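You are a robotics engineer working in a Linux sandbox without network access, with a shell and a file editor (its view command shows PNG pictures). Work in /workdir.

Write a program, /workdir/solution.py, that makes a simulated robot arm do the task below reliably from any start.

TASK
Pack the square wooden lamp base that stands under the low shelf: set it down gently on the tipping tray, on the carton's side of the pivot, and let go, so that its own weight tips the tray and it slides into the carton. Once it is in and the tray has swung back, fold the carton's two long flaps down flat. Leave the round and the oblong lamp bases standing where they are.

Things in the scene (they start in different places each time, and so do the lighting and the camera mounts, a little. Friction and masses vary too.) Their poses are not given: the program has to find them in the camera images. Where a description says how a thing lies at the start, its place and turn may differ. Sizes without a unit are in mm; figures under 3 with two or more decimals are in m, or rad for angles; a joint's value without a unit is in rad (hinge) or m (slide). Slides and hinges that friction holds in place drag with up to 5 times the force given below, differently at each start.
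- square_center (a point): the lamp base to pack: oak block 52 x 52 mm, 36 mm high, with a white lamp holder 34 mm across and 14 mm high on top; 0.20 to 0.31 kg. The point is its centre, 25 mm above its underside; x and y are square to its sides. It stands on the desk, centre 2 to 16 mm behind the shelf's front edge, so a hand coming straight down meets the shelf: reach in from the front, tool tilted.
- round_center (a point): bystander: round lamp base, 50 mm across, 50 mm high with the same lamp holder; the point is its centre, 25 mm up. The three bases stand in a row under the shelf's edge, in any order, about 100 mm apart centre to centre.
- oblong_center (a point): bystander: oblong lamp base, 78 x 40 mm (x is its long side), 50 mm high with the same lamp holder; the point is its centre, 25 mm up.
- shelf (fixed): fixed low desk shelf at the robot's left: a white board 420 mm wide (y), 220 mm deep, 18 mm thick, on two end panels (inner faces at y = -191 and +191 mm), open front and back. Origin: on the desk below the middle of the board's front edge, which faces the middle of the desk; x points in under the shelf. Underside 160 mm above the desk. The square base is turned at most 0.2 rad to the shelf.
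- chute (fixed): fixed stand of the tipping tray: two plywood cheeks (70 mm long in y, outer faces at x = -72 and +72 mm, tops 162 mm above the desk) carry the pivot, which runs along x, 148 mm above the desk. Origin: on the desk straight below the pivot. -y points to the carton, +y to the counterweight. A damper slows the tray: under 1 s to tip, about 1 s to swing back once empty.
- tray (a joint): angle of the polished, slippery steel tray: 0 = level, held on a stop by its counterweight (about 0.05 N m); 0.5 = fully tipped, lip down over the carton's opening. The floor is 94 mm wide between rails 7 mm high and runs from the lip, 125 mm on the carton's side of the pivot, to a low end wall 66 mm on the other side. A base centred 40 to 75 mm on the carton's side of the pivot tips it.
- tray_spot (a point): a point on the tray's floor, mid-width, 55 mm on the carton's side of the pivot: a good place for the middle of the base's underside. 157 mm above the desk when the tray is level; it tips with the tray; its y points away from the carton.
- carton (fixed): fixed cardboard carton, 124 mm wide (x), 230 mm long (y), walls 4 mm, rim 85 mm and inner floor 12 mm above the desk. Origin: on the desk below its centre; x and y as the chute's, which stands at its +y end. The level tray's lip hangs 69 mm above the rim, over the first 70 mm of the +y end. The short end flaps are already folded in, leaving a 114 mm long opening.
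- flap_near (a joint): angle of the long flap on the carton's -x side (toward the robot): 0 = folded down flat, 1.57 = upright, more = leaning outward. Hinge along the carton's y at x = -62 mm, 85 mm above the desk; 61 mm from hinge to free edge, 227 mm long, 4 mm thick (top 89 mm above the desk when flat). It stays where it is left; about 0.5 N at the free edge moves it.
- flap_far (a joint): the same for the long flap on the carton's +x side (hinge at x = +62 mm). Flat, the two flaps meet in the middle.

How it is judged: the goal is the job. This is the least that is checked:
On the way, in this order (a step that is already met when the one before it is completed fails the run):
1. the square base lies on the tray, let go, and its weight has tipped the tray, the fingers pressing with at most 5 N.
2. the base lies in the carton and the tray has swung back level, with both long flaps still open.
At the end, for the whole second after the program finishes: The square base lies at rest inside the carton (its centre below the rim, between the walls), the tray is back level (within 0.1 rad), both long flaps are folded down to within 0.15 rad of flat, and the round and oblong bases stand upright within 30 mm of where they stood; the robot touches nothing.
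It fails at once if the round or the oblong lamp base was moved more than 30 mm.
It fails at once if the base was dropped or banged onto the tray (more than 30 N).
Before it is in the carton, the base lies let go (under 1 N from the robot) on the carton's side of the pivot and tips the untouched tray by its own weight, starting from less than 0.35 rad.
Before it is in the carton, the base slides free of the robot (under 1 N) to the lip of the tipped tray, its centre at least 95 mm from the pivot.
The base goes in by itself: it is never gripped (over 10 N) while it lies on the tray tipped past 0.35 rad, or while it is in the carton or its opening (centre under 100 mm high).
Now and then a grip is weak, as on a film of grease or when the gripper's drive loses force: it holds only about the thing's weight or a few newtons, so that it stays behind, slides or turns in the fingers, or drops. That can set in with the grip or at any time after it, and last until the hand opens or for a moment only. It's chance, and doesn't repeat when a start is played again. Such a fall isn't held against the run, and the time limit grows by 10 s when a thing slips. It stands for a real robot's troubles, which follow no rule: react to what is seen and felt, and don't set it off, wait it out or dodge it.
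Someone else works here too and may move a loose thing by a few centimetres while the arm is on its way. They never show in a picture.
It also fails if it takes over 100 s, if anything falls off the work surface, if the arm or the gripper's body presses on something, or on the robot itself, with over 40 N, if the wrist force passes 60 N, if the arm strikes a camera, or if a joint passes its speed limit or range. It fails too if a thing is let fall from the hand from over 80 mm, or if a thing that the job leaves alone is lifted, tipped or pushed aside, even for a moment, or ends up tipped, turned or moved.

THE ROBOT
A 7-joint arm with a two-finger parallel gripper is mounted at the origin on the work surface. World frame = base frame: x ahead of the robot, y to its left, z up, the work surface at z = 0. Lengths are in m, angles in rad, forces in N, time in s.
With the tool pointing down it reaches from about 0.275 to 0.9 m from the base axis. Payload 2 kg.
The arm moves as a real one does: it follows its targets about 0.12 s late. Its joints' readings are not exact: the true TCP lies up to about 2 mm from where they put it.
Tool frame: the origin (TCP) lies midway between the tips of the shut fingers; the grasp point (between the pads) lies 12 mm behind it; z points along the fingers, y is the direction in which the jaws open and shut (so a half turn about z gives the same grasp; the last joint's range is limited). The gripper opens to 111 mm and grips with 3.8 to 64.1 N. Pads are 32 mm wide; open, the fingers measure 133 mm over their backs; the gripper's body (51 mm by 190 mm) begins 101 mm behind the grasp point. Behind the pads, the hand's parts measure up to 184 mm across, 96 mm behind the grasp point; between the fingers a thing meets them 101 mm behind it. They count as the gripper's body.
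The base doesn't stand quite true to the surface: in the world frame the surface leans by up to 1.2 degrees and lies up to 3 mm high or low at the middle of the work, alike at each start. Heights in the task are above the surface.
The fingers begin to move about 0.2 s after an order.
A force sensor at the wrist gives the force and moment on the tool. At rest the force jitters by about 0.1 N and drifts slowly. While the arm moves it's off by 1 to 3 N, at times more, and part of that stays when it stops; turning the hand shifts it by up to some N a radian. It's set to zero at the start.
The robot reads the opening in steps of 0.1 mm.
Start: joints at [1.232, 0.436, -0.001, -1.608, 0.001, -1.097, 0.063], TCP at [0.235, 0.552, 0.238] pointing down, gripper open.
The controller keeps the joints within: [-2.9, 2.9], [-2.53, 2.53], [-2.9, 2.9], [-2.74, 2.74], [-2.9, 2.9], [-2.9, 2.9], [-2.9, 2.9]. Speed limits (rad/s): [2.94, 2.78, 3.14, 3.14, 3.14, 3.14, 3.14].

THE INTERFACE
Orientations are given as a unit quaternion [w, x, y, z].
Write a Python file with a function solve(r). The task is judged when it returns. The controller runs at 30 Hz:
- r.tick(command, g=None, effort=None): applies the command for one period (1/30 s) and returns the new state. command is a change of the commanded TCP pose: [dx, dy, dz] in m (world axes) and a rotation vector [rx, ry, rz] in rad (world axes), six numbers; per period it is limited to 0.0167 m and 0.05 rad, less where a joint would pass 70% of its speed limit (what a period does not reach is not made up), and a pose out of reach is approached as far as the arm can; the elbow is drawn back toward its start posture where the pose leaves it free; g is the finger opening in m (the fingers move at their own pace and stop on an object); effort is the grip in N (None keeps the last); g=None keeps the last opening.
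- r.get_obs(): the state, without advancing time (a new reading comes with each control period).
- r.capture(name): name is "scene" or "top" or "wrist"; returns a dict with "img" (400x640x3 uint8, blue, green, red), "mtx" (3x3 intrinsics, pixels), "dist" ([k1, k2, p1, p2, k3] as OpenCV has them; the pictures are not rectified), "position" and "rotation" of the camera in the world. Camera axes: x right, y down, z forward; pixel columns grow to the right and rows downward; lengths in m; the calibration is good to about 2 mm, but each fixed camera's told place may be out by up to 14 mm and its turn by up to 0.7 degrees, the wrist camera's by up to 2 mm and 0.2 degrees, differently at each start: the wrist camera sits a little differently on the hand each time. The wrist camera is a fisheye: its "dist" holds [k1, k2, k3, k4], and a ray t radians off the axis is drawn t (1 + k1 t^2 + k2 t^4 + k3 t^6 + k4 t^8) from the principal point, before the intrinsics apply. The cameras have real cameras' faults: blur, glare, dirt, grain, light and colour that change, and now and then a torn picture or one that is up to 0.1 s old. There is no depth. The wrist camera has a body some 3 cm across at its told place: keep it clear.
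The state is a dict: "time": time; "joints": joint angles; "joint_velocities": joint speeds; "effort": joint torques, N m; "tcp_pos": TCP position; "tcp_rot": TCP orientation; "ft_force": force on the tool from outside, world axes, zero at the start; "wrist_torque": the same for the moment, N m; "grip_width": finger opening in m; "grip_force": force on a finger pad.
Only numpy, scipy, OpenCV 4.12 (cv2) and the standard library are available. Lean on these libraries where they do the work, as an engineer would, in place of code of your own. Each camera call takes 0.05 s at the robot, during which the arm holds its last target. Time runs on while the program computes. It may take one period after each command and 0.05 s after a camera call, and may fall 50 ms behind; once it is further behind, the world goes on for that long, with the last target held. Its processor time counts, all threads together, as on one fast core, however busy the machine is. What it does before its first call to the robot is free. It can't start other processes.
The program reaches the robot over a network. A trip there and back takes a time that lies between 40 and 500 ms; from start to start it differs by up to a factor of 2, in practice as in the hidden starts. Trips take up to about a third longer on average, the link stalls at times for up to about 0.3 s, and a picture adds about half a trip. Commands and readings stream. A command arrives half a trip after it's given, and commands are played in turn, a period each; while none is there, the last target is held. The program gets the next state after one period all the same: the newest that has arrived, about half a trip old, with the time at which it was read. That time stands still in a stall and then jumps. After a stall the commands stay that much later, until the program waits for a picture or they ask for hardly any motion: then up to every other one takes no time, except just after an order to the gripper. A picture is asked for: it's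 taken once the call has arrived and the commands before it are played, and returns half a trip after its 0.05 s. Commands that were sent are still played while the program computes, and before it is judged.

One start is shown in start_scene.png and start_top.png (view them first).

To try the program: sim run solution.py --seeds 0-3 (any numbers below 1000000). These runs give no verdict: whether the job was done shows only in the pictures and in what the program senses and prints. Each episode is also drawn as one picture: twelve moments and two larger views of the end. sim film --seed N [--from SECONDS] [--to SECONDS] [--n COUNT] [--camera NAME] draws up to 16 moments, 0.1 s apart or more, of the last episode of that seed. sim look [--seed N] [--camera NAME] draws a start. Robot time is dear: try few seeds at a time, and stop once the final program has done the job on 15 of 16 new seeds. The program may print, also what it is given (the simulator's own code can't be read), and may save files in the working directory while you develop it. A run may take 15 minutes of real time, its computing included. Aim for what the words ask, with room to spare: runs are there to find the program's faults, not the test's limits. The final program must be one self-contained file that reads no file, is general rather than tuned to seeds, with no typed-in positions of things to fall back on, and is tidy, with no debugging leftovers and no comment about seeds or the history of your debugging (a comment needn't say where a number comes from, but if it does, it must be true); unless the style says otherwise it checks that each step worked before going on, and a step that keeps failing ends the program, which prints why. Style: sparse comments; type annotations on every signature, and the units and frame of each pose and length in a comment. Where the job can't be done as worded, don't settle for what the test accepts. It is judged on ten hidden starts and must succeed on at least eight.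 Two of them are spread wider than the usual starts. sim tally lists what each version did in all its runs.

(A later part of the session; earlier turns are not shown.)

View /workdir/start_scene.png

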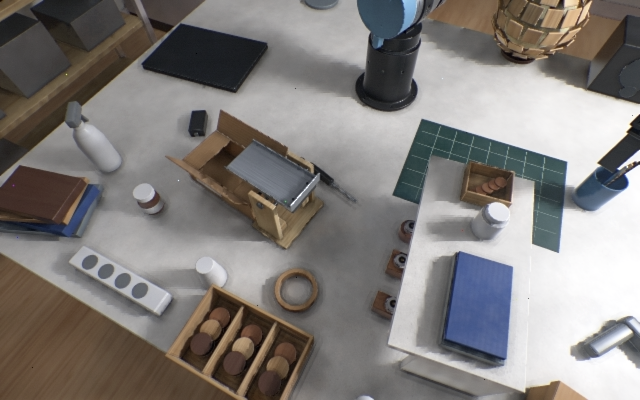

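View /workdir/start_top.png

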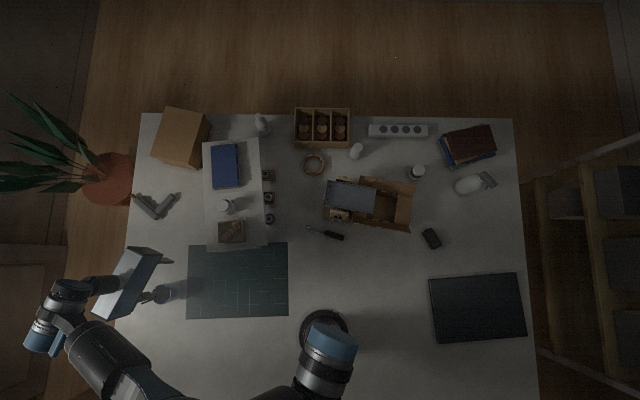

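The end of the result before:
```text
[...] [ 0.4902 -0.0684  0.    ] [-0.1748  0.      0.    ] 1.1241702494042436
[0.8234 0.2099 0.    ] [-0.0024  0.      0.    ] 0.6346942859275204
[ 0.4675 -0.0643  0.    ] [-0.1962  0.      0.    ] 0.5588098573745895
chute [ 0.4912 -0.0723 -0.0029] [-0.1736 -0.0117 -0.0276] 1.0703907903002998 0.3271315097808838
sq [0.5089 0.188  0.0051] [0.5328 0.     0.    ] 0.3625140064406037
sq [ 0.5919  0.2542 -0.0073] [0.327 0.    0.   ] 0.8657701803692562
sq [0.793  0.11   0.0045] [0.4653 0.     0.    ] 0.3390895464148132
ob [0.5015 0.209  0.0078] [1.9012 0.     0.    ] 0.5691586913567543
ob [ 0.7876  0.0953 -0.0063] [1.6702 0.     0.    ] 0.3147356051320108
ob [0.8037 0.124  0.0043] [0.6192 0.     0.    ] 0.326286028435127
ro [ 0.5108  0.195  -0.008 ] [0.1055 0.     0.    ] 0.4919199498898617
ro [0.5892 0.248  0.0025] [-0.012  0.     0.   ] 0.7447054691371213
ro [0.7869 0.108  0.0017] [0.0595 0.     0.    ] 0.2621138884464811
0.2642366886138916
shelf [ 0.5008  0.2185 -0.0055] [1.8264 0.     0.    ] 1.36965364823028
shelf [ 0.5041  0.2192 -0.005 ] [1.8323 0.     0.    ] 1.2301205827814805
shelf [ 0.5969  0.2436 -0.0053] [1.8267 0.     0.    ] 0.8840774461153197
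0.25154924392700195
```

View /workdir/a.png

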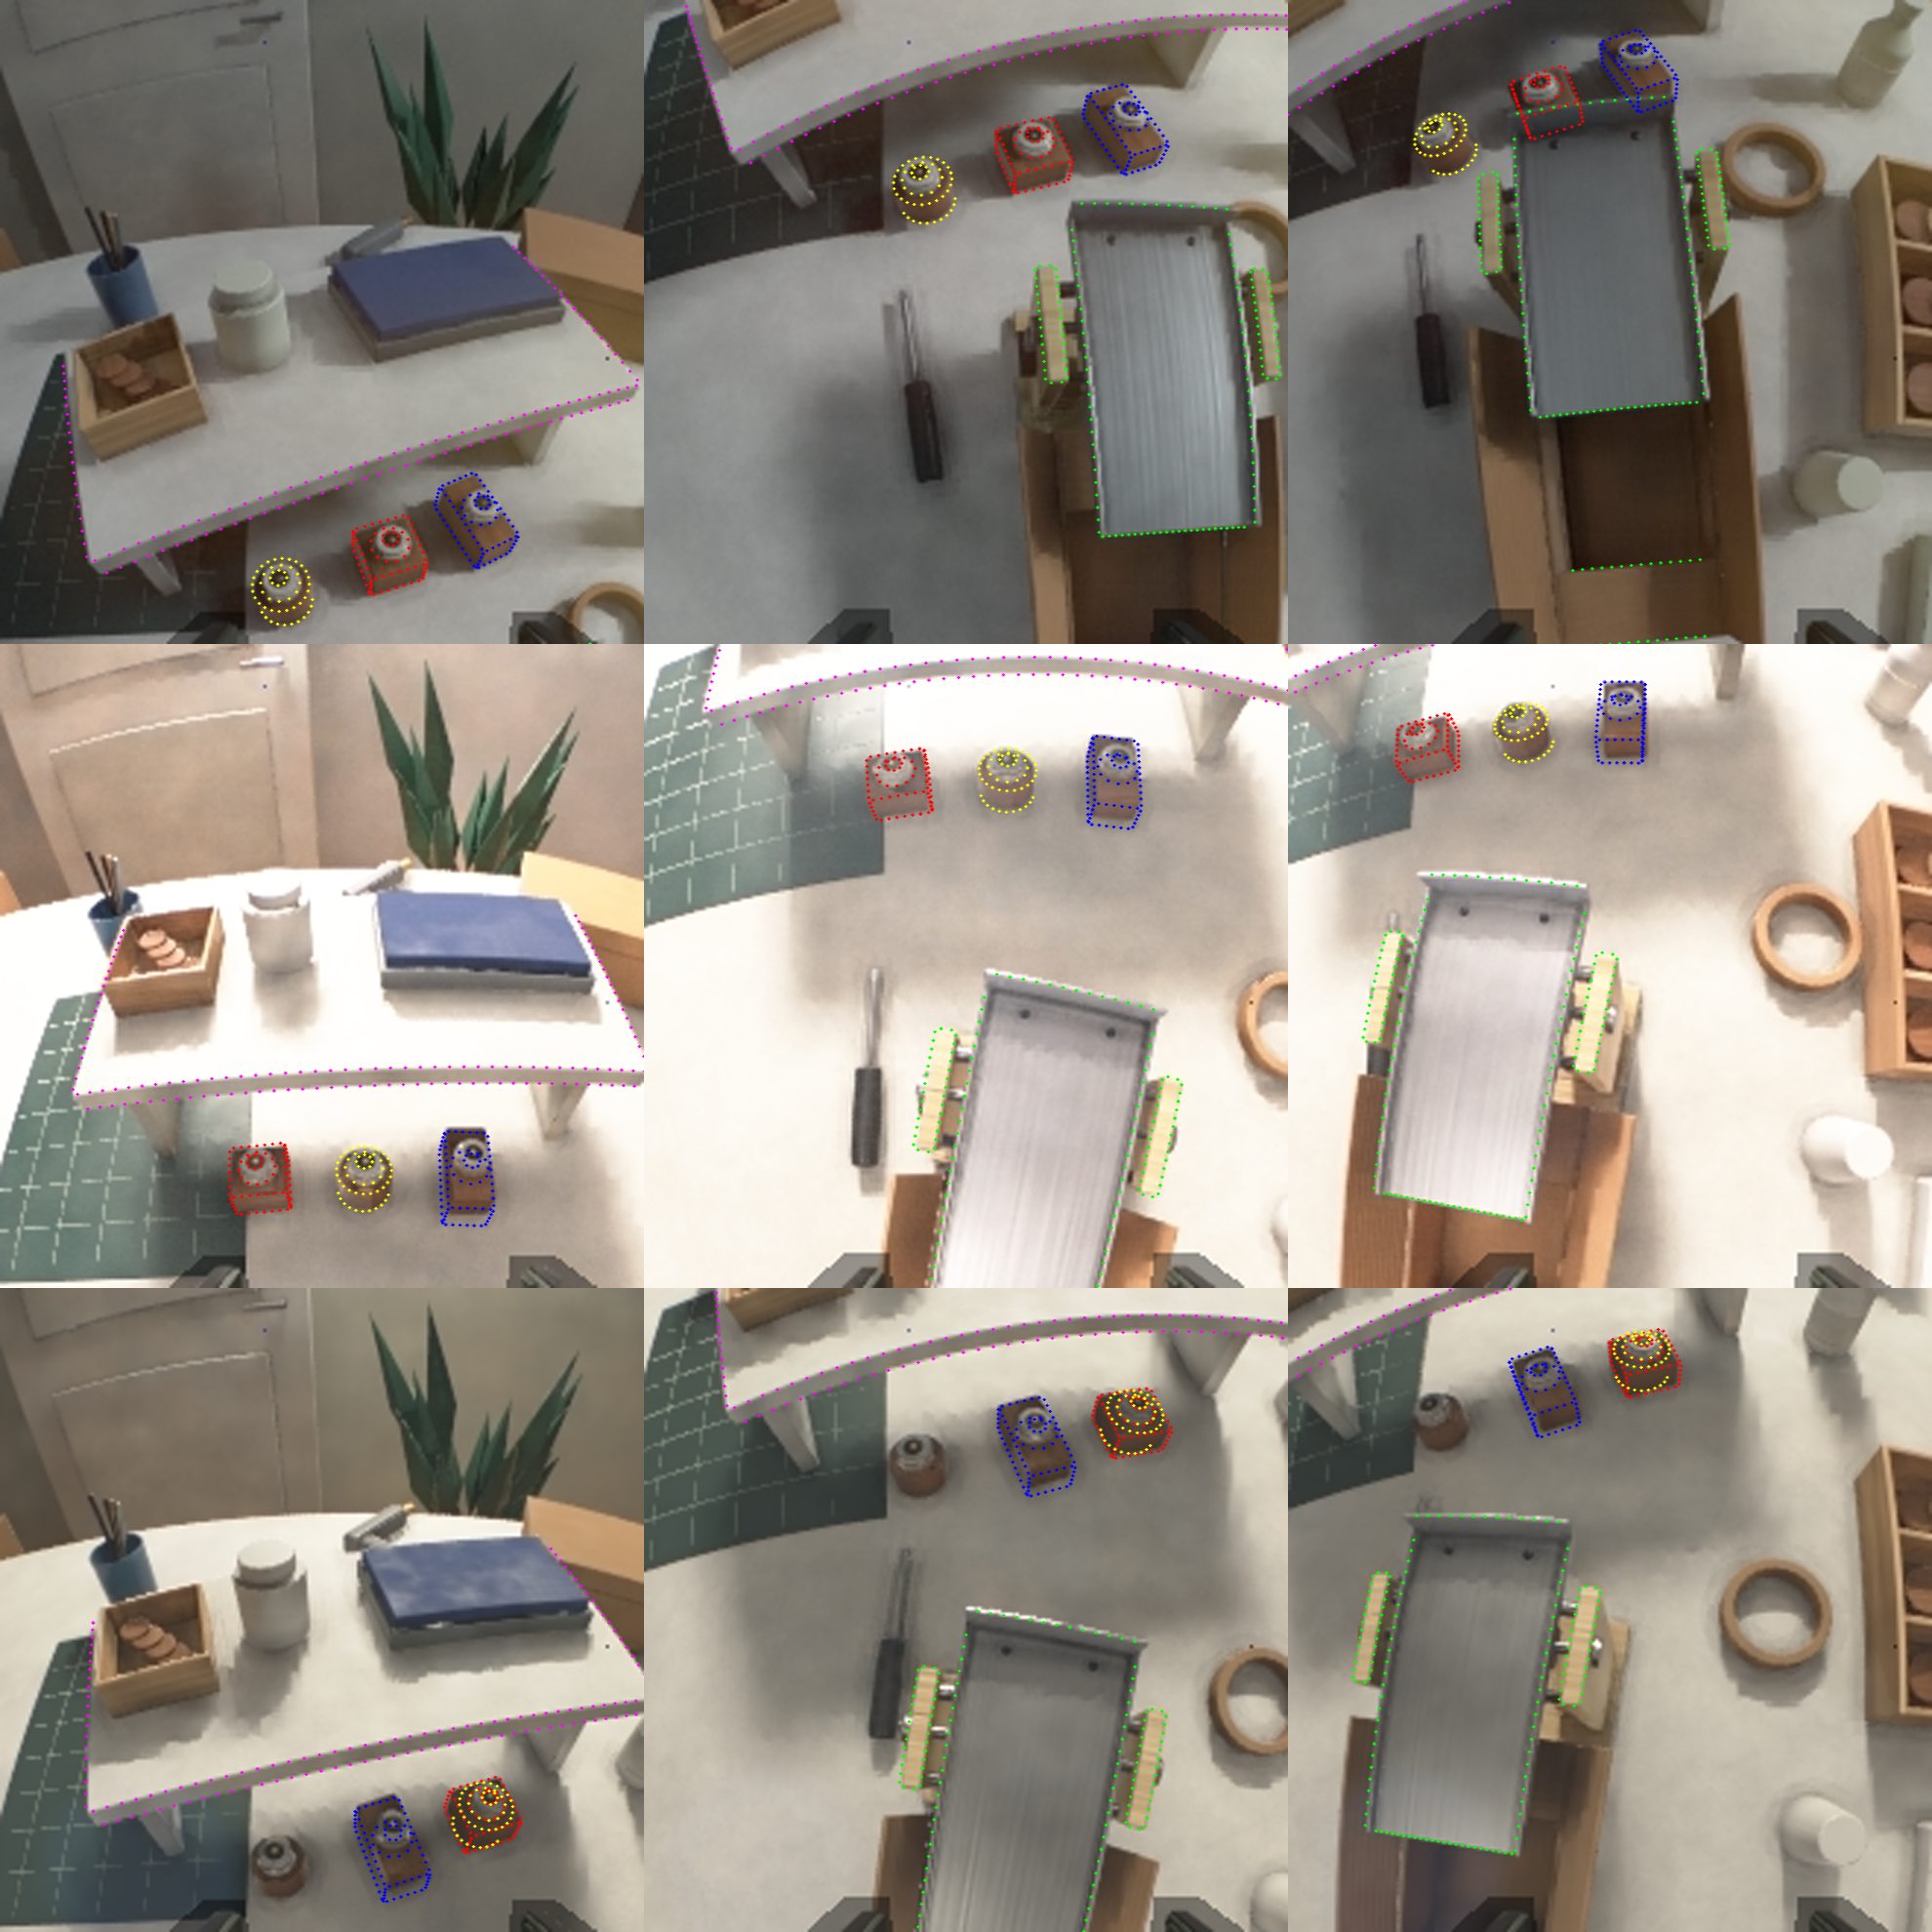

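```bash
cd /workdir; python3 - <<'E'
s=open('dev/vis.py').read()
s=s.replace('from __future__ import annotations\n','''"""Packs the square lamp base by way of the tipping tray, then folds the carton's long flaps.

Lengths are in m, angles in rad, forces in N; poses are in the world frame unless said otherwise.
Things are found by fitting edge models to wrist pictures. A base's frame is its block's centre.
"""
from __future__ import annotations
''')
s=s.replace("from dataclasses import dataclass\n","from dataclasses import dataclass\nfrom itertools import product\n")
s=s.replace("from scipy.optimize","from scipy.ndimage import convolve1d\nfrom scipy.optimize")
s=s.replace('''    return np.concatenate([body, ring(0.007, BASE_HEIGHT, 1, 8), ring(0.017, BLOCK_HEIGHT + 0.003, 1, 12)])
''','''    holder = [ring(0.007, BASE_HEIGHT, 1, 8), ring(0.017, BLOCK_HEIGHT + 0.003, 1, 12)]
    return moved(np.concatenate([body, *holder]), placed(z=-BLOCK_HEIGHT / 2))
''')
s=s.replace('''SQUARE = lamp''','''def flap_model() -> Array:
    """A long flap in its own frame: origin mid-hinge, x toward the free edge, z out of its outer face."""
    free = line((FLAP_WIDTH, -0.11, 0.002), (FLAP_WIDTH, 0.04, 0.002), (UP, -UP), 0.004)
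    end = line((0.005, -0.1135, 0.002), (FLAP_WIDTH, -0.1135, 0.002), (UP, -UP), 0.003)
    return np.concatenate([free, end])


SQUARE = lamp''',1)
s=s.replace("TRAY, STAND, SHELF = tray_model(), stand_model(), shelf_model()","TRAY, STAND, SHELF, FLAP = tray_model(), stand_model(), shelf_model(), flap_model()")
s=s.replace("UP = np.array([0.0, 0.0, 1.0])\n","UP = np.array([0.0, 0.0, 1.0])\nRATE = 30\n")
s=s.replace('''@dataclass
class Pose:''','''# Hand geometry, m, tool frame.
PAD_DEPTH, FINGER_THICKNESS = 0.012, 0.011

GRIP_FORCE = 40.0


class Failure(Exception):
    """A step that can't be completed."""


class Interrupted(Exception):
    """A move stopped by its guard."""


@dataclass
class Pose:''')
s+='''

# ---------------------------------------------------------------- finding things

@dataclass
class Cell:
    """The fixed things: world poses of the desk's surface, the shelf and the chute."""

    desk: Pose
    shelf: Pose
    chute: Pose

    def on_desk(self, pose: Pose, height: float = 0.0) -> Pose:
        """The pose levelled to the desk and put height m above it."""
        x, y, _ = self.desk.local(pose.p)
        return self.desk * placed(x, y, height, pose.yaw)


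def best_of(fits: list[tuple[Pose, float]], least: float, what: str) -> Pose:
    pose, score = max(fits, key=lambda fit: fit[1])
    if score < least:
        raise Failure(f"{what} not found (match {score:.2f})")
    return pose


def find_chute(views: list[View]) -> Pose:
    guesses = Sweep(views, (0.2, 0.9, -0.5, 0.3), 0.004).peaks(CHUTE, np.arange(-0.8, 0.8, 0.05), 3)
    return best_of([refine(views, CHUTE, g, (0.01, 0.01, 0.008, 0, 0, 0.06), 15) for g in guesses], 0.65, "chute")


def find_shelf(views: list[View]) -> Pose:
    guesses = Sweep(views[:2], (0.15, 0.9, 0.0, 0.6), 0.004).peaks(SHELF, np.arange(0.8, 2.35, 0.025), 4)
    shelf = best_of([refine(views, SHELF, g, (0.014, 0.03, 0.012, 0, 0, 0.04), 20) for g in guesses], 0.5, "shelf")
    return refine(views, SHELF, shelf, (0.006, 0.01, 0.006, 0.025, 0, 0.015), 40)[0]


def fit_cell(views: list[View], shelf: Pose, chute: Pose) -> Cell:
    chute = refine(views, CHUTE, chute, (0.008, 0.008, 0.01, 0.03, 0.03, 0.03), 50)[0]
    feet = np.vstack([chute.at([[0, 0, 0], [0, CARTON_Y, 0]]), shelf.at([[0, -0.2, 0], [0, 0.2, 0]])])
    dx, dy, z = np.linalg.lstsq(np.c_[feet[:, :2], np.ones(4)], feet[:, 2], rcond=None)[0]
    cell = Cell(Pose(z * UP, Rot.from_rotvec([dy, -dx, 0])), shelf, chute)
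    cell.chute = best_of([refine(views, CHUTE, cell.on_desk(chute), (0.004, 0.004, 0.005, 0, 0, 0.015), 40)], 0.65, "chute")
    return cell


def find_row(views: list[View], cell: Cell) -> tuple[Pose, list[Box]]:
    """The square base and the two bystanders: the best way to hand three shapes out over three places."""
    corners = cell.shelf.at(box_corners((-0.13, -0.23, 0), (0.13, 0.23, 0)))
    (x0, y0, _), (x1, y1, _) = corners.min(0), corners.max(0)
    sweep = Sweep(views, (x0, x1, y0, y1), 0.002, cell.shelf.p[2])
    near = abs(cell.shelf.local(np.c_[sweep.x.ravel(), sweep.y.ravel(), np.zeros(sweep.x.size)])[:, :2]) < (0.08, 0.18)
    gate = near.all(1).reshape(sweep.x.shape)
    fits = []
    for model, yaws in ((SQUARE, np.arange(0, 1.57, 0.13)), (OBLONG, np.arange(0, 3.14, 0.13)), (ROUND, np.zeros(1))):
        guesses = sweep.peaks(moved(model, placed(z=BLOCK_HEIGHT / 2)), yaws, 4, gate)
        fits.append([refine(views, model, cell.on_desk(g, BLOCK_HEIGHT / 2), (0.006, 0.006, 0.003, 0, 0, 0.15), 15) for g in guesses])
    rows = [row for row in product(*fits) if all(np.linalg.norm(row[i][0].p - row[i - 1][0].p) > 0.04 for i in range(3))]
    if not rows:
        raise Failure("the three lamp bases were not found")
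    square, oblong, round_ = max(rows, key=lambda row: sum(score for _, score in row))
    others = [Box(oblong[0], (-0.039, -0.02, -0.018), (0.039, 0.02, 0.032)),
              Box(Pose(round_[0].p, cell.shelf.R), (-0.024, -0.024, -0.018), (0.024, 0.024, 0.032))]
    return best_of([square], 0.5, "square base"), others


def find_fallen(views: list[View], cell: Cell, others: list[Box], near: Array) -> tuple[Pose, float]:
    """The square base on any of its faces, on the desk or the tray, around the world point near (m)."""
    window = (near[0] - 0.2, near[0] + 0.2, near[1] - 0.2, near[1] + 0.2)
    fits = []
    for floor in (0.0, TRAY_FLOOR):
        sweep = Sweep(views, window, 0.0025, cell.on_desk(placed(*near), floor).p[2])
        grid = np.c_[sweep.x.ravel(), sweep.y.ravel(), np.full(sweep.x.size, sweep.floor)]
        x, y, _ = cell.chute.local(grid).T
        free = (abs(x) < 0.04) & (y > -0.11) & (y < 0.06) if floor else (abs(x) > 0.07) | (y > 0.04) | (y < -0.3)
        for other in others:
            free &= np.linalg.norm(grid - other.pose.p, axis=1) > 0.045
        wood = np.clip(cv2.GaussianBlur(sweep.plane(0.036)[1], (0, 0), 6) / 0.2, 0.3, 1)
        for roll, height, span in ((0, 0.018, np.pi / 2), (np.pi / 2, 0.026, 2 * np.pi), (np.pi, 0.032, np.pi / 2)):
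            lying = Pose(height * UP, Rot.from_euler("x", roll))
            for g in sweep.peaks(moved(SQUARE, lying), np.arange(0, span, 0.157), 2 if floor else 4, wood * free.reshape(wood.shape)):
                fits.append(refine(views, SQUARE, cell.on_desk(g, floor) * lying, (0.007, 0.007, 0.007, 0.15, 0.15, 0.15), 10))
    fits.sort(key=lambda fit: -fit[1])
    finer = [refine(views, SQUARE, pose, (0.006, 0.006, 0.006, 0.3, 0.3, 0.3), 40) for pose, _ in fits[:4]]
    return max(finer, key=lambda fit: fit[1])


def flap_pose(chute: Pose, side: int, angle: float) -> Pose:
    """World pose of the flap on the carton's -x (side -1) or +x (side 1) side."""
    return chute * Pose(np.array([side * HINGE_X, CARTON_Y, RIM]), Rot.from_euler("y", side * angle))


def sweep_angle(views: list[View], model: Array, poses: list[Pose], angles: Array) -> tuple[float, float]:
    scores = agreement(views, model, np.array([p.p for p in poses]), np.array([p.R.as_matrix() for p in poses]))
    return float(angles[scores.argmax()]), float(scores.max())


def flap_angle(views: list[View], chute: Pose, side: int) -> float:
    angles = np.arange(-0.06, 2.8, 0.015)
    return sweep_angle(views, FLAP * (-side, 1, 1), [flap_pose(chute, side, a) for a in angles], angles)[0]


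def tray_angle(views: list[View], chute: Pose) -> float:
    angles, pivot = np.arange(-0.04, 0.56, 0.01), placed(z=PIVOT_HEIGHT)
    poses = [chute * Pose(pivot.p, Rot.from_euler("x", a)) * pivot.inv() for a in angles]
    return sweep_angle(views, TRAY, poses, angles)[0]


# ---------------------------------------------------------------- planning a grasp

@dataclass
class Box:
    """An obstacle: corners low and high (m) in the frame of its world pose."""

    pose: Pose
    low: Any
    high: Any

    def distance(self, points: Array) -> Array:
        """Signed distance (m) of world points."""
        local = (points - self.pose.p) @ self.pose.R.as_matrix()
        out = np.maximum(self.low - local, local - self.high)
        return np.linalg.norm(np.maximum(out, 0), axis=-1) + np.minimum(out.max(-1), 0)


@dataclass
class Grasp:
    """World TCP poses from the grasp out to free air, the jaws' opening and the least clearance (m)."""

    path: list[Pose]
    opening: float
    clearance: float


def tool(yaw: float, tilt: float = 0.0) -> Rot:
    """Fingers down, camera on the side that yaw points to; tilt swings the fingertips that way."""
    return Rot.from_euler("ZYX", [yaw, -tilt, np.pi])


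def fixtures(cell: Cell) -> list[Box]:
    shelf, chute = cell.shelf, cell.chute
    return [Box(shelf, (0, -0.21, 0.16), (0.22, 0.21, 0.178)),
            Box(shelf, (0.04, -0.21, 0.178), (0.22, 0.21, 0.26)),  # what stands on the shelf
            Box(shelf, (0, -0.21, 0), (0.22, -0.191, 0.16)),
            Box(shelf, (0, 0.191, 0), (0.22, 0.21, 0.16)),
            Box(chute, (-0.05, -0.125, 0.11), (0.05, 0.075, 0.150)),
            Box(chute, (-0.05, 0.066, 0.11), (0.05, 0.075, 0.178)),
            Box(chute, (-0.085, -0.035, 0), (-0.06, 0.035, 0.162)),
            Box(chute, (0.06, -0.035, 0), (0.08, 0.035, 0.162)),
            Box(chute, (-0.062, CARTON_Y - 0.115, 0), (0.062, CARTON_Y + 0.115, RIM)),
            Box(chute, (-0.095, CARTON_Y - 0.115, RIM), (0.095, CARTON_Y + 0.115, 0.146))]


def hand_points(opening: float) -> Array:
    """Points (m, tool frame) on the fingers, the gripper's body, the camera and the wrist."""
    half = opening / 2
    fingers = product((-0.016, 0, 0.016), (-half - FINGER_THICKNESS, half + FINGER_THICKNESS), np.linspace(-0.1, 0, 6))
    body = product((-0.026, 0.026), np.linspace(-0.095, 0.095, 7), np.linspace(-0.2, -0.108, 8))
    camera = product((0.052, 0.088), (-0.027, 0.009), (-0.215, -0.18))
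    wrist = [(0.05 * np.cos(a), 0.05 * np.sin(a), z) for a in np.arange(8) * np.pi / 4 for z in (-0.22, -0.26, -0.3)]
    return np.array([*fingers, *body, *camera, *wrist])


def plan_grasp(base: Pose, cell: Cell, others: list[Box]) -> Grasp:
    """The heading, tilt, opening and way out that keep hand and base furthest from everything else."""
    fixed = fixtures(cell)
    axes = base.R.as_matrix()
    centre = base.p + (0.008 if axes[2, 2] > 0.7 else 0.003) * UP
    bearing = np.arctan2(base.p[1], base.p[0])
    yaws = [np.arctan2(s * axes[0, k], -s * axes[1, k]) for k in (0, 1) for s in (-1, 1) if abs(axes[2, k]) < 0.6]
    yaws = [yaw for yaw in yaws if -1.2 < yaw - bearing < 2.2]
    x, y, z = cell.shelf.local(base.p)
    sheltered = x > -0.06 and abs(y) < 0.25
    if sheltered:
        ways = [cell.shelf.R.apply([-0.06 - x, 0, rise]) for rise in (0.04, 0.09)]
    else:
        ways = [0.04 * UP]
    block = base.at(box_corners((-0.026, -0.026, -0.018), (0.026, 0.026, 0.032)))
    best, best_merit = None, -np.inf
    for yaw, tilt, way in product(yaws, np.arange(0.25 if sheltered else 0, 0.86, 0.05), ways):
        turn = tool(yaw, tilt)
        grasp = Pose(centre + turn.apply([0, 0, PAD_DEPTH]), turn)
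        top = way + (cell.chute.p[2] + 0.225 - centre[2] - way[2]) * UP
        shifts = np.vstack([np.linspace(0 * way, way, 4), np.linspace(way, top, 5)[1:]])[:, None]
        points = np.vstack([(grasp.at(hand_points(0.07)) + shifts).reshape(-1, 3), (block + shifts[1:]).reshape(-1, 3)])
        room = min(obstacle.distance(points).min() for obstacle in fixed)
        for opening in (0.062, 0.07, 0.078):
            fingers = grasp.at(hand_points(opening)[:36]) + shifts[:4]
            beside = min(obstacle.distance(fingers).min() for obstacle in others)
            clearance = min(room, beside + 0.004)
            merit = min(clearance, 0.03) + 0.5 * min(clearance, (opening - BLOCK) / 2) - 0.008 * tilt - 0.002 * abs(yaw - np.pi / 2)
            if merit > best_merit:
                best, best_merit = Grasp([Pose(grasp.p + s, turn) for s in (0 * way, way, top)], opening, clearance), merit
    if best is None or best.clearance < -0.002:
        raise Failure("there is no room for the hand around the square base")
    return best


# ---------------------------------------------------------------- the arm

class Arm:
    """Streams smooth moves and keeps track of the commanded TCP pose (world)."""

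    def __init__(self, robot: Any) -> None:
        self.robot = robot
        self.state = robot.get_obs()
        self.target = self.tcp

    @property
    def tcp(self) -> Pose:
        return Pose(np.array(self.state["tcp_pos"]), Rot.from_quat(self.state["tcp_rot"], scalar_first=True))

    def step(self, pose: Pose, opening: float | None = None, effort: float | None = None) -> None:
        change = np.r_[pose.p - self.target.p, (pose.R * self.target.R.inv()).as_rotvec()]
        self.state = self.robot.tick(change.tolist(), opening, effort)
        self.target = pose

    def wait(self, seconds: float) -> None:
        for _ in range(round(seconds * RATE)):
            self.step(self.target)

    def move(self, *poses: Pose, speed: Any = 0.3, guard: Callable[[], bool] | None = None) -> None:
        """Passes through world TCP poses at speed m/s (one figure, or one per leg), corners rounded."""
        start = self.target
        knots = [np.r_[pose.p, (pose.R * start.R.inv()).as_rotvec()] for pose in (start, *poses)]
        track = [knots[0]] * 5
        for a, b, v in zip(knots, knots[1:], np.broadcast_to(speed, len(poses))):
            seconds = max(np.linalg.norm((b - a)[:3]) / v, np.linalg.norm((b - a)[3:]) / 0.9)
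            track.extend(np.linspace(a, b, int(seconds * RATE) + 2)[1:])
        window = np.hanning(13)[1:-1]
        for point in convolve1d(np.array(track + [knots[-1]] * 5), window / window.sum(), axis=0, mode="nearest"):
            self.step(Pose(point[:3], Rot.from_rotvec(point[3:]) * start.R))
            if guard and guard():
                raise Interrupted

    def settle(self) -> None:
        """Waits until the readings show the arm at rest on its target."""
        for _ in range(2 * RATE):
            self.step(self.target)
            if np.abs(self.state["joint_velocities"]).max() < 0.01 and np.linalg.norm(self.tcp.p - self.target.p) < 0.003:
                return
        self.catch_up()

    def catch_up(self) -> None:
        """Makes up for motion that the controller's limits cut short."""
        goal, self.target = self.target, self.tcp
        self.move(goal, speed=0.1)
        self.wait(0.8)
        if np.linalg.norm(self.tcp.p - goal.p) > 0.008:
            raise Failure("the arm can't reach its target")

    def force(self) -> Array:
        """Mean wrist force at rest (N, world)."""
        readings = []
        for _ in range(6):
            self.step(self.target)
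            readings.append(self.state["ft_force"])
        return np.mean(readings, axis=0)

    def bump_guard(self, limit: float) -> Callable[[], bool]:
        zero = np.array(self.state["ft_force"])
        return lambda: bool(np.linalg.norm(self.state["ft_force"] - zero) > limit)

    def jaws(self, opening: float, effort: float | None = None) -> None:
        self.step(self.target, opening, effort)

    def await_jaws(self, done: Callable[[], bool]) -> bool:
        for _ in range(3 * RATE):
            self.step(self.target)
            if done():
                return True
        return False

    def holding(self) -> bool:
        return abs(self.state["grip_width"] - BLOCK) < 0.004

    def look(self) -> View:
        self.wait(0.3)
        shot = self.robot.capture("wrist")
        self.state = self.robot.get_obs()
        if np.linalg.norm(self.tcp.p - self.target.p) > 0.004:
            self.settle()
            shot = self.robot.capture("wrist")
        return View(shot, self.tcp, self.state["grip_width"])

    def look_from(self, *poses: Pose) -> View:
        self.move(*poses)
        return self.look()


# ---------------------------------------------------------------- the job

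def over_chute(chute: Pose, x: float, y: float, z: float) -> Pose:
    """World TCP pose for a place (m) in the chute's frame: fingers down, jaws across the tray."""
    return chute * Pose(np.array([x, y, z]), tool(np.pi / 2))


class Job:
    def __init__(self, robot: Any) -> None:
        self.arm = Arm(robot)

    def survey(self) -> Pose:
        arm = self.arm
        lifted = Pose(arm.target.p + 0.11 * UP, arm.target.R)
        across = Pose(np.array([0.44, 0.16, 0.35]), tool(np.pi / 2, 0.3))
        views = [arm.look_from(lifted, across, Pose(np.array([0.48, 0.04, 0.26]), tool(np.pi / 2, 0.5))),
                 arm.look_from(Pose(np.array([0.52, -0.15, 0.27]), tool(np.pi / 2)))]
        chute = find_chute(views[1:])
        views += self.view_carton(chute)
        self.cell = fit_cell(views[1:], find_shelf(views), chute)
        self.empty_carton = views[2:]
        self.flaps = {side: flap_angle(views[1:], self.cell.chute, side) for side in (-1, 1)}
        base, self.others = find_row(views[:2], self.cell)
        return base

    def view_carton(self, chute: Pose) -> list[View]:
        return [self.arm.look_from(over_chute(chute, x, y, 0.225)) for x, y in ((0.07, -0.27), (-0.07, -0.24))]

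    def track(self, views: list[View], base: Pose) -> tuple[Pose, float]:
        return refine(views, SQUARE, base, (0.005, 0.005, 0.002, 0, 0, 0.1), 25)

    def pick(self, base: Pose) -> tuple[Grasp, Pose]:
        arm = self.arm
        grasp = plan_grasp(base, self.cell, self.others)
        arm.jaws(grasp.opening)
        views = [arm.look_from(grasp.path[2])]
        views += [arm.look_from(grasp.path[1])]
        base, score = self.track(views, base)
        grasp = plan_grasp(base, self.cell, self.others)
        arm.move(grasp.path[1], grasp.path[0], speed=0.08, guard=arm.bump_guard(10))
        view = arm.look()
        print('grasp', base.p, base.yaw, score, grasp.clearance, grasp.opening, grasp.path[0].R.as_euler("ZYX"), self.track([view], base))
        arm.jaws(0.0, GRIP_FORCE)
        arm.await_jaws(lambda: arm.state["grip_force"] > 0.8 * GRIP_FORCE)
        return grasp, arm.tcp.inv() * base

    def place(self, grasp: Grasp, held: Pose) -> None:
        arm, chute = self.arm, self.cell.chute
        tilt = -grasp.path[0].R.as_euler("ZYX")[1]
        turn = chute.R * tool(np.pi / 2, tilt)
        spot = Pose(chute.at([0, TRAY_SPOT, TRAY_FLOOR + 0.018]) - turn.apply(held.p), turn)
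        hover = Pose(spot.p + 0.04 * UP, turn)
        arm.move(grasp.path[1], grasp.path[2], hover, speed=(0.12, 0.25, 0.25))
        arm.move(Pose(spot.p + 0.01 * UP, turn), speed=0.1)
        view = arm.look()
        fit, score = refine([view], SQUARE, view.tcp * held, (0.01, 0.01, 0.01, 0.2, 0.2, 0.05), 40)
        print('held', held.p, (view.tcp.inv() * fit).p, (fit.R * (view.tcp * held).R.inv()).as_rotvec(), score, chute.local(fit.p))
        print('spot', spot.p)
        arm.move(Pose(spot.p - 0.003 * UP, turn), speed=0.006)
        arm.wait(1.0)
        arm.look()
        arm.jaws(0.07)
        arm.wait(1.2)
        arm.move(Pose(spot.p + 0.06 * UP, turn))
        arm.wait(1.0)

    def fold(self, side: int, angle: float) -> None:
        arm, chute = self.arm, self.cell.chute

        def tip(a: float) -> Pose:
            """World TCP pose that holds the flap at angle a: by its free edge while it leans out, then by its face."""
            if a > np.pi / 2:
                out, up = -FLAP_WIDTH * np.cos(a) + 0.004, FLAP_WIDTH * np.sin(a) - 0.014
            else:
                out, up = -0.047 * np.cos(a) + 0.004 * np.sin(a), 0.047 * np.sin(a) + 0.004 * np.cos(a)
            return over_chute(chute, side * (HINGE_X + out + FINGER_THICKNESS), CARTON_Y - 0.02, RIM + up)

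        beside = tip(angle) * placed(y=side * 0.012)
        arm.move(beside * placed(z=-0.05), beside, speed=(0.3, 0.12))
        arm.move(*[tip(a) for a in np.linspace(angle, 0.12, 14)], speed=0.08)
        arm.move(tip(-0.04), speed=0.008)
        arm.wait(0.8)
        arm.move(tip(0) * placed(z=-0.085))

    def run(self) -> None:
        base = self.survey()
        self.place(*self.pick(base))
        views = self.view_carton(self.cell.chute)
        print('tray', tray_angle(views, self.cell.chute), self.flaps, [flap_angle(views, self.cell.chute, s) for s in (-1, 1)])
        self.arm.jaws(0.0, 20)
        for side in (-1, 1):
            self.fold(side, self.flaps[side])
        views = self.view_carton(self.cell.chute)
        print('tray', tray_angle(views, self.cell.chute), [flap_angle(views, self.cell.chute, s) for s in (-1, 1)])


def solve(r: Any) -> None:
    try:
        Job(r).run()
    except Failure as failure:
        print(f"stopped: {failure}")
'''
open('solution.py','w').write(s)
E
cat > dev/rec.py <<'E'
import sys,pickle,time,traceback
sys.path.insert(0,'/workdir')
import numpy as np
import solution as S
np.set_printoptions(precision=4,suppress=True,linewidth=160)
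class Rec:
    def __init__(s,r): s.r=r; s.pics=[]; s.log=[]
    def tick(s,c,g=None,e=None):
        o=s.r.tick(c,g,e); s.log.append((c,g,o)); return o
    def get_obs(s): return s.r.get_obs()
    def capture(s,n):
        c=s.r.capture(n); c['obs']=s.r.get_obs(); c['name']=n; s.pics.append(c); return c
def run(r,hook=None):
    q=Rec(r); J=[]
    init=S.Job.__init__
    def i2(self,*a):
        init(self,*a); J.append(self)
    S.Job.__init__=i2
    if hook: hook(q)
    try: S.solve(q)
    except Exception: traceback.print_exc(file=sys.stdout)
    finally:
        j=J[0]; d={}
        if hasattr(j,'cell'):
            d={k:(getattr(j.cell,k).p,getattr(j.cell,k).R.as_rotvec()) for k in ('desk','shelf','chute')}
            print(d)
        f=f'data/r_{int(time.time()*1000)%10**9}.pkl'; print(f,'cpu',round(time.process_time(),1))
        pickle.dump((q.pics,q.log,d),open('/workdir/'+f,'wb'))
def solve(r): run(r)
E
cat > dev/t2.py <<'E'
from dbg import *
sys.path.insert(0,'/workdir')
import solution as V
for f in sorted(glob.glob('data/s1_*')):
    P,_=pickle.load(open(f,'rb'))
    W=[mk(V,c) for c in P[2:]];t=time.time()
    ch=V.find_chute([W[2]]);sh=V.find_shelf([W[1],W[2],W[4],W[5]]);cell=V.fit_cell([W[2],W[4],W[5]],sh,ch)
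    print(ps(cell.desk),ps(cell.shelf),ps(cell.chute),sep='\n');print(time.time()-t)
    b,o=V.find_row(W[1:3],cell);print(ps(b),[x.pose.p for x in o],cell.shelf.local(b.p),time.time()-t)
    print([V.flap_angle([W[2],W[4],W[5]],cell.chute,s) for s in (-1,1)],V.tray_angle(W[4:],cell.chute))
    t=time.time();g=V.plan_grasp(b,cell,o);print([ps(p) for p in g.path],g.opening,g.clearance,time.time()-t)
    t=time.time();p,s=V.find_fallen(W[1:3],cell,o,b.p+[0,-0.08,0]);print(ps(p),s,time.time()-t)
E
python3 dev/t2.py
```

```text
[-0.     -0.     -0.0066] [ 0.     -0.0069 -0.0073]
[ 0.4996  0.217  -0.0048] [ 1.955  -0.     -0.0036]
[ 0.5666  0.0154 -0.0024] [ 0.0859 -0.0063 -0.0079]
0.7857625484466553
[0.5008 0.2228 0.0104] [ 0.3163 -0.0043 -0.0091] [array([0.586 , 0.2607, 0.0106]), array([0.4057, 0.1853, 0.0101])] [ 0.0049 -0.0033  0.0152] 1.0928218364715576
[1.98, 1.785] 0.010000000000000009
['[0.4993 0.2272 0.0073] [ 1.8871 -0.4     3.1416]', '[0.5234 0.1669 0.0973] [ 1.8871 -0.4     3.1416]', '[0.5234 0.1669 0.2116] [ 1.8871 -0.4     3.1416]'] 0.078 0.013694160727652886 0.08107423782348633
[0.5008 0.2246 0.0078] [ 0.3147 -0.0082  0.0203] 0.8042062134002215 0.6193294525146484
[-0.     -0.     -0.0023] [ 0.     -0.0004 -0.0151]
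[ 0.4782  0.2392 -0.0054] [1.6309 0.     0.    ]
[ 0.4991 -0.0755 -0.002 ] [-0.2015 -0.0034 -0.0147]
0.782703161239624
[0.3803 0.2443 0.0097] [ 0.1256  0.0015 -0.015 ] [array([0.5753, 0.2545, 0.0103]), array([0.4783, 0.2427, 0.0117])] [0.0109 0.0974 0.0151] 1.0501718521118164
[1.8599999999999999, 2.2649999999999997] -0.019999999999999997
['[0.3793 0.2515 0.0082] [ 1.6964 -0.65    3.1416]', '[0.3836 0.1807 0.0482] [ 1.6964 -0.65    3.1416]', '[0.3836 0.1807 0.2134] [ 1.6964 -0.65    3.1416]'] 0.07 0.02994915948804246 0.07937788963317871
[0.3814 0.2417 0.0141] [0.1333 0.0359 2.8063] 0.9860847200795753 0.6461431980133057
[-0.     -0.     -0.0043] [-0.      0.0006 -0.0034]
[ 0.5004  0.2188 -0.0056] [ 1.8271 -0.      0.0018]
[ 0.4902 -0.0687 -0.0029] [-0.1733  0.     -0.0034]
0.7527055740356445
[0.592  0.2552 0.0095] [ 0.3279  0.0017 -0.003 ] [array([0.5021, 0.2244, 0.0097]), array([0.3999, 0.1989, 0.0098])] [ 0.012  -0.0978  0.0153] 1.0376176834106445
[1.8599999999999999, 2.1] -0.019999999999999997
['[0.5892 0.2634 0.0092] [ 1.8987 -0.8     3.1416]', '[0.6076 0.1938 0.0992] [ 1.8987 -0.8     3.1416]', '[0.6076 0.1938 0.2137] [ 1.8987 -0.8     3.1416]'] 0.07 0.030428850780778845 0.08200335502624512
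[0.5932 0.2572 0.006 ] [ 0.3091 -0.017  -0.0306] 0.8809982673549667 0.6423969268798828
```

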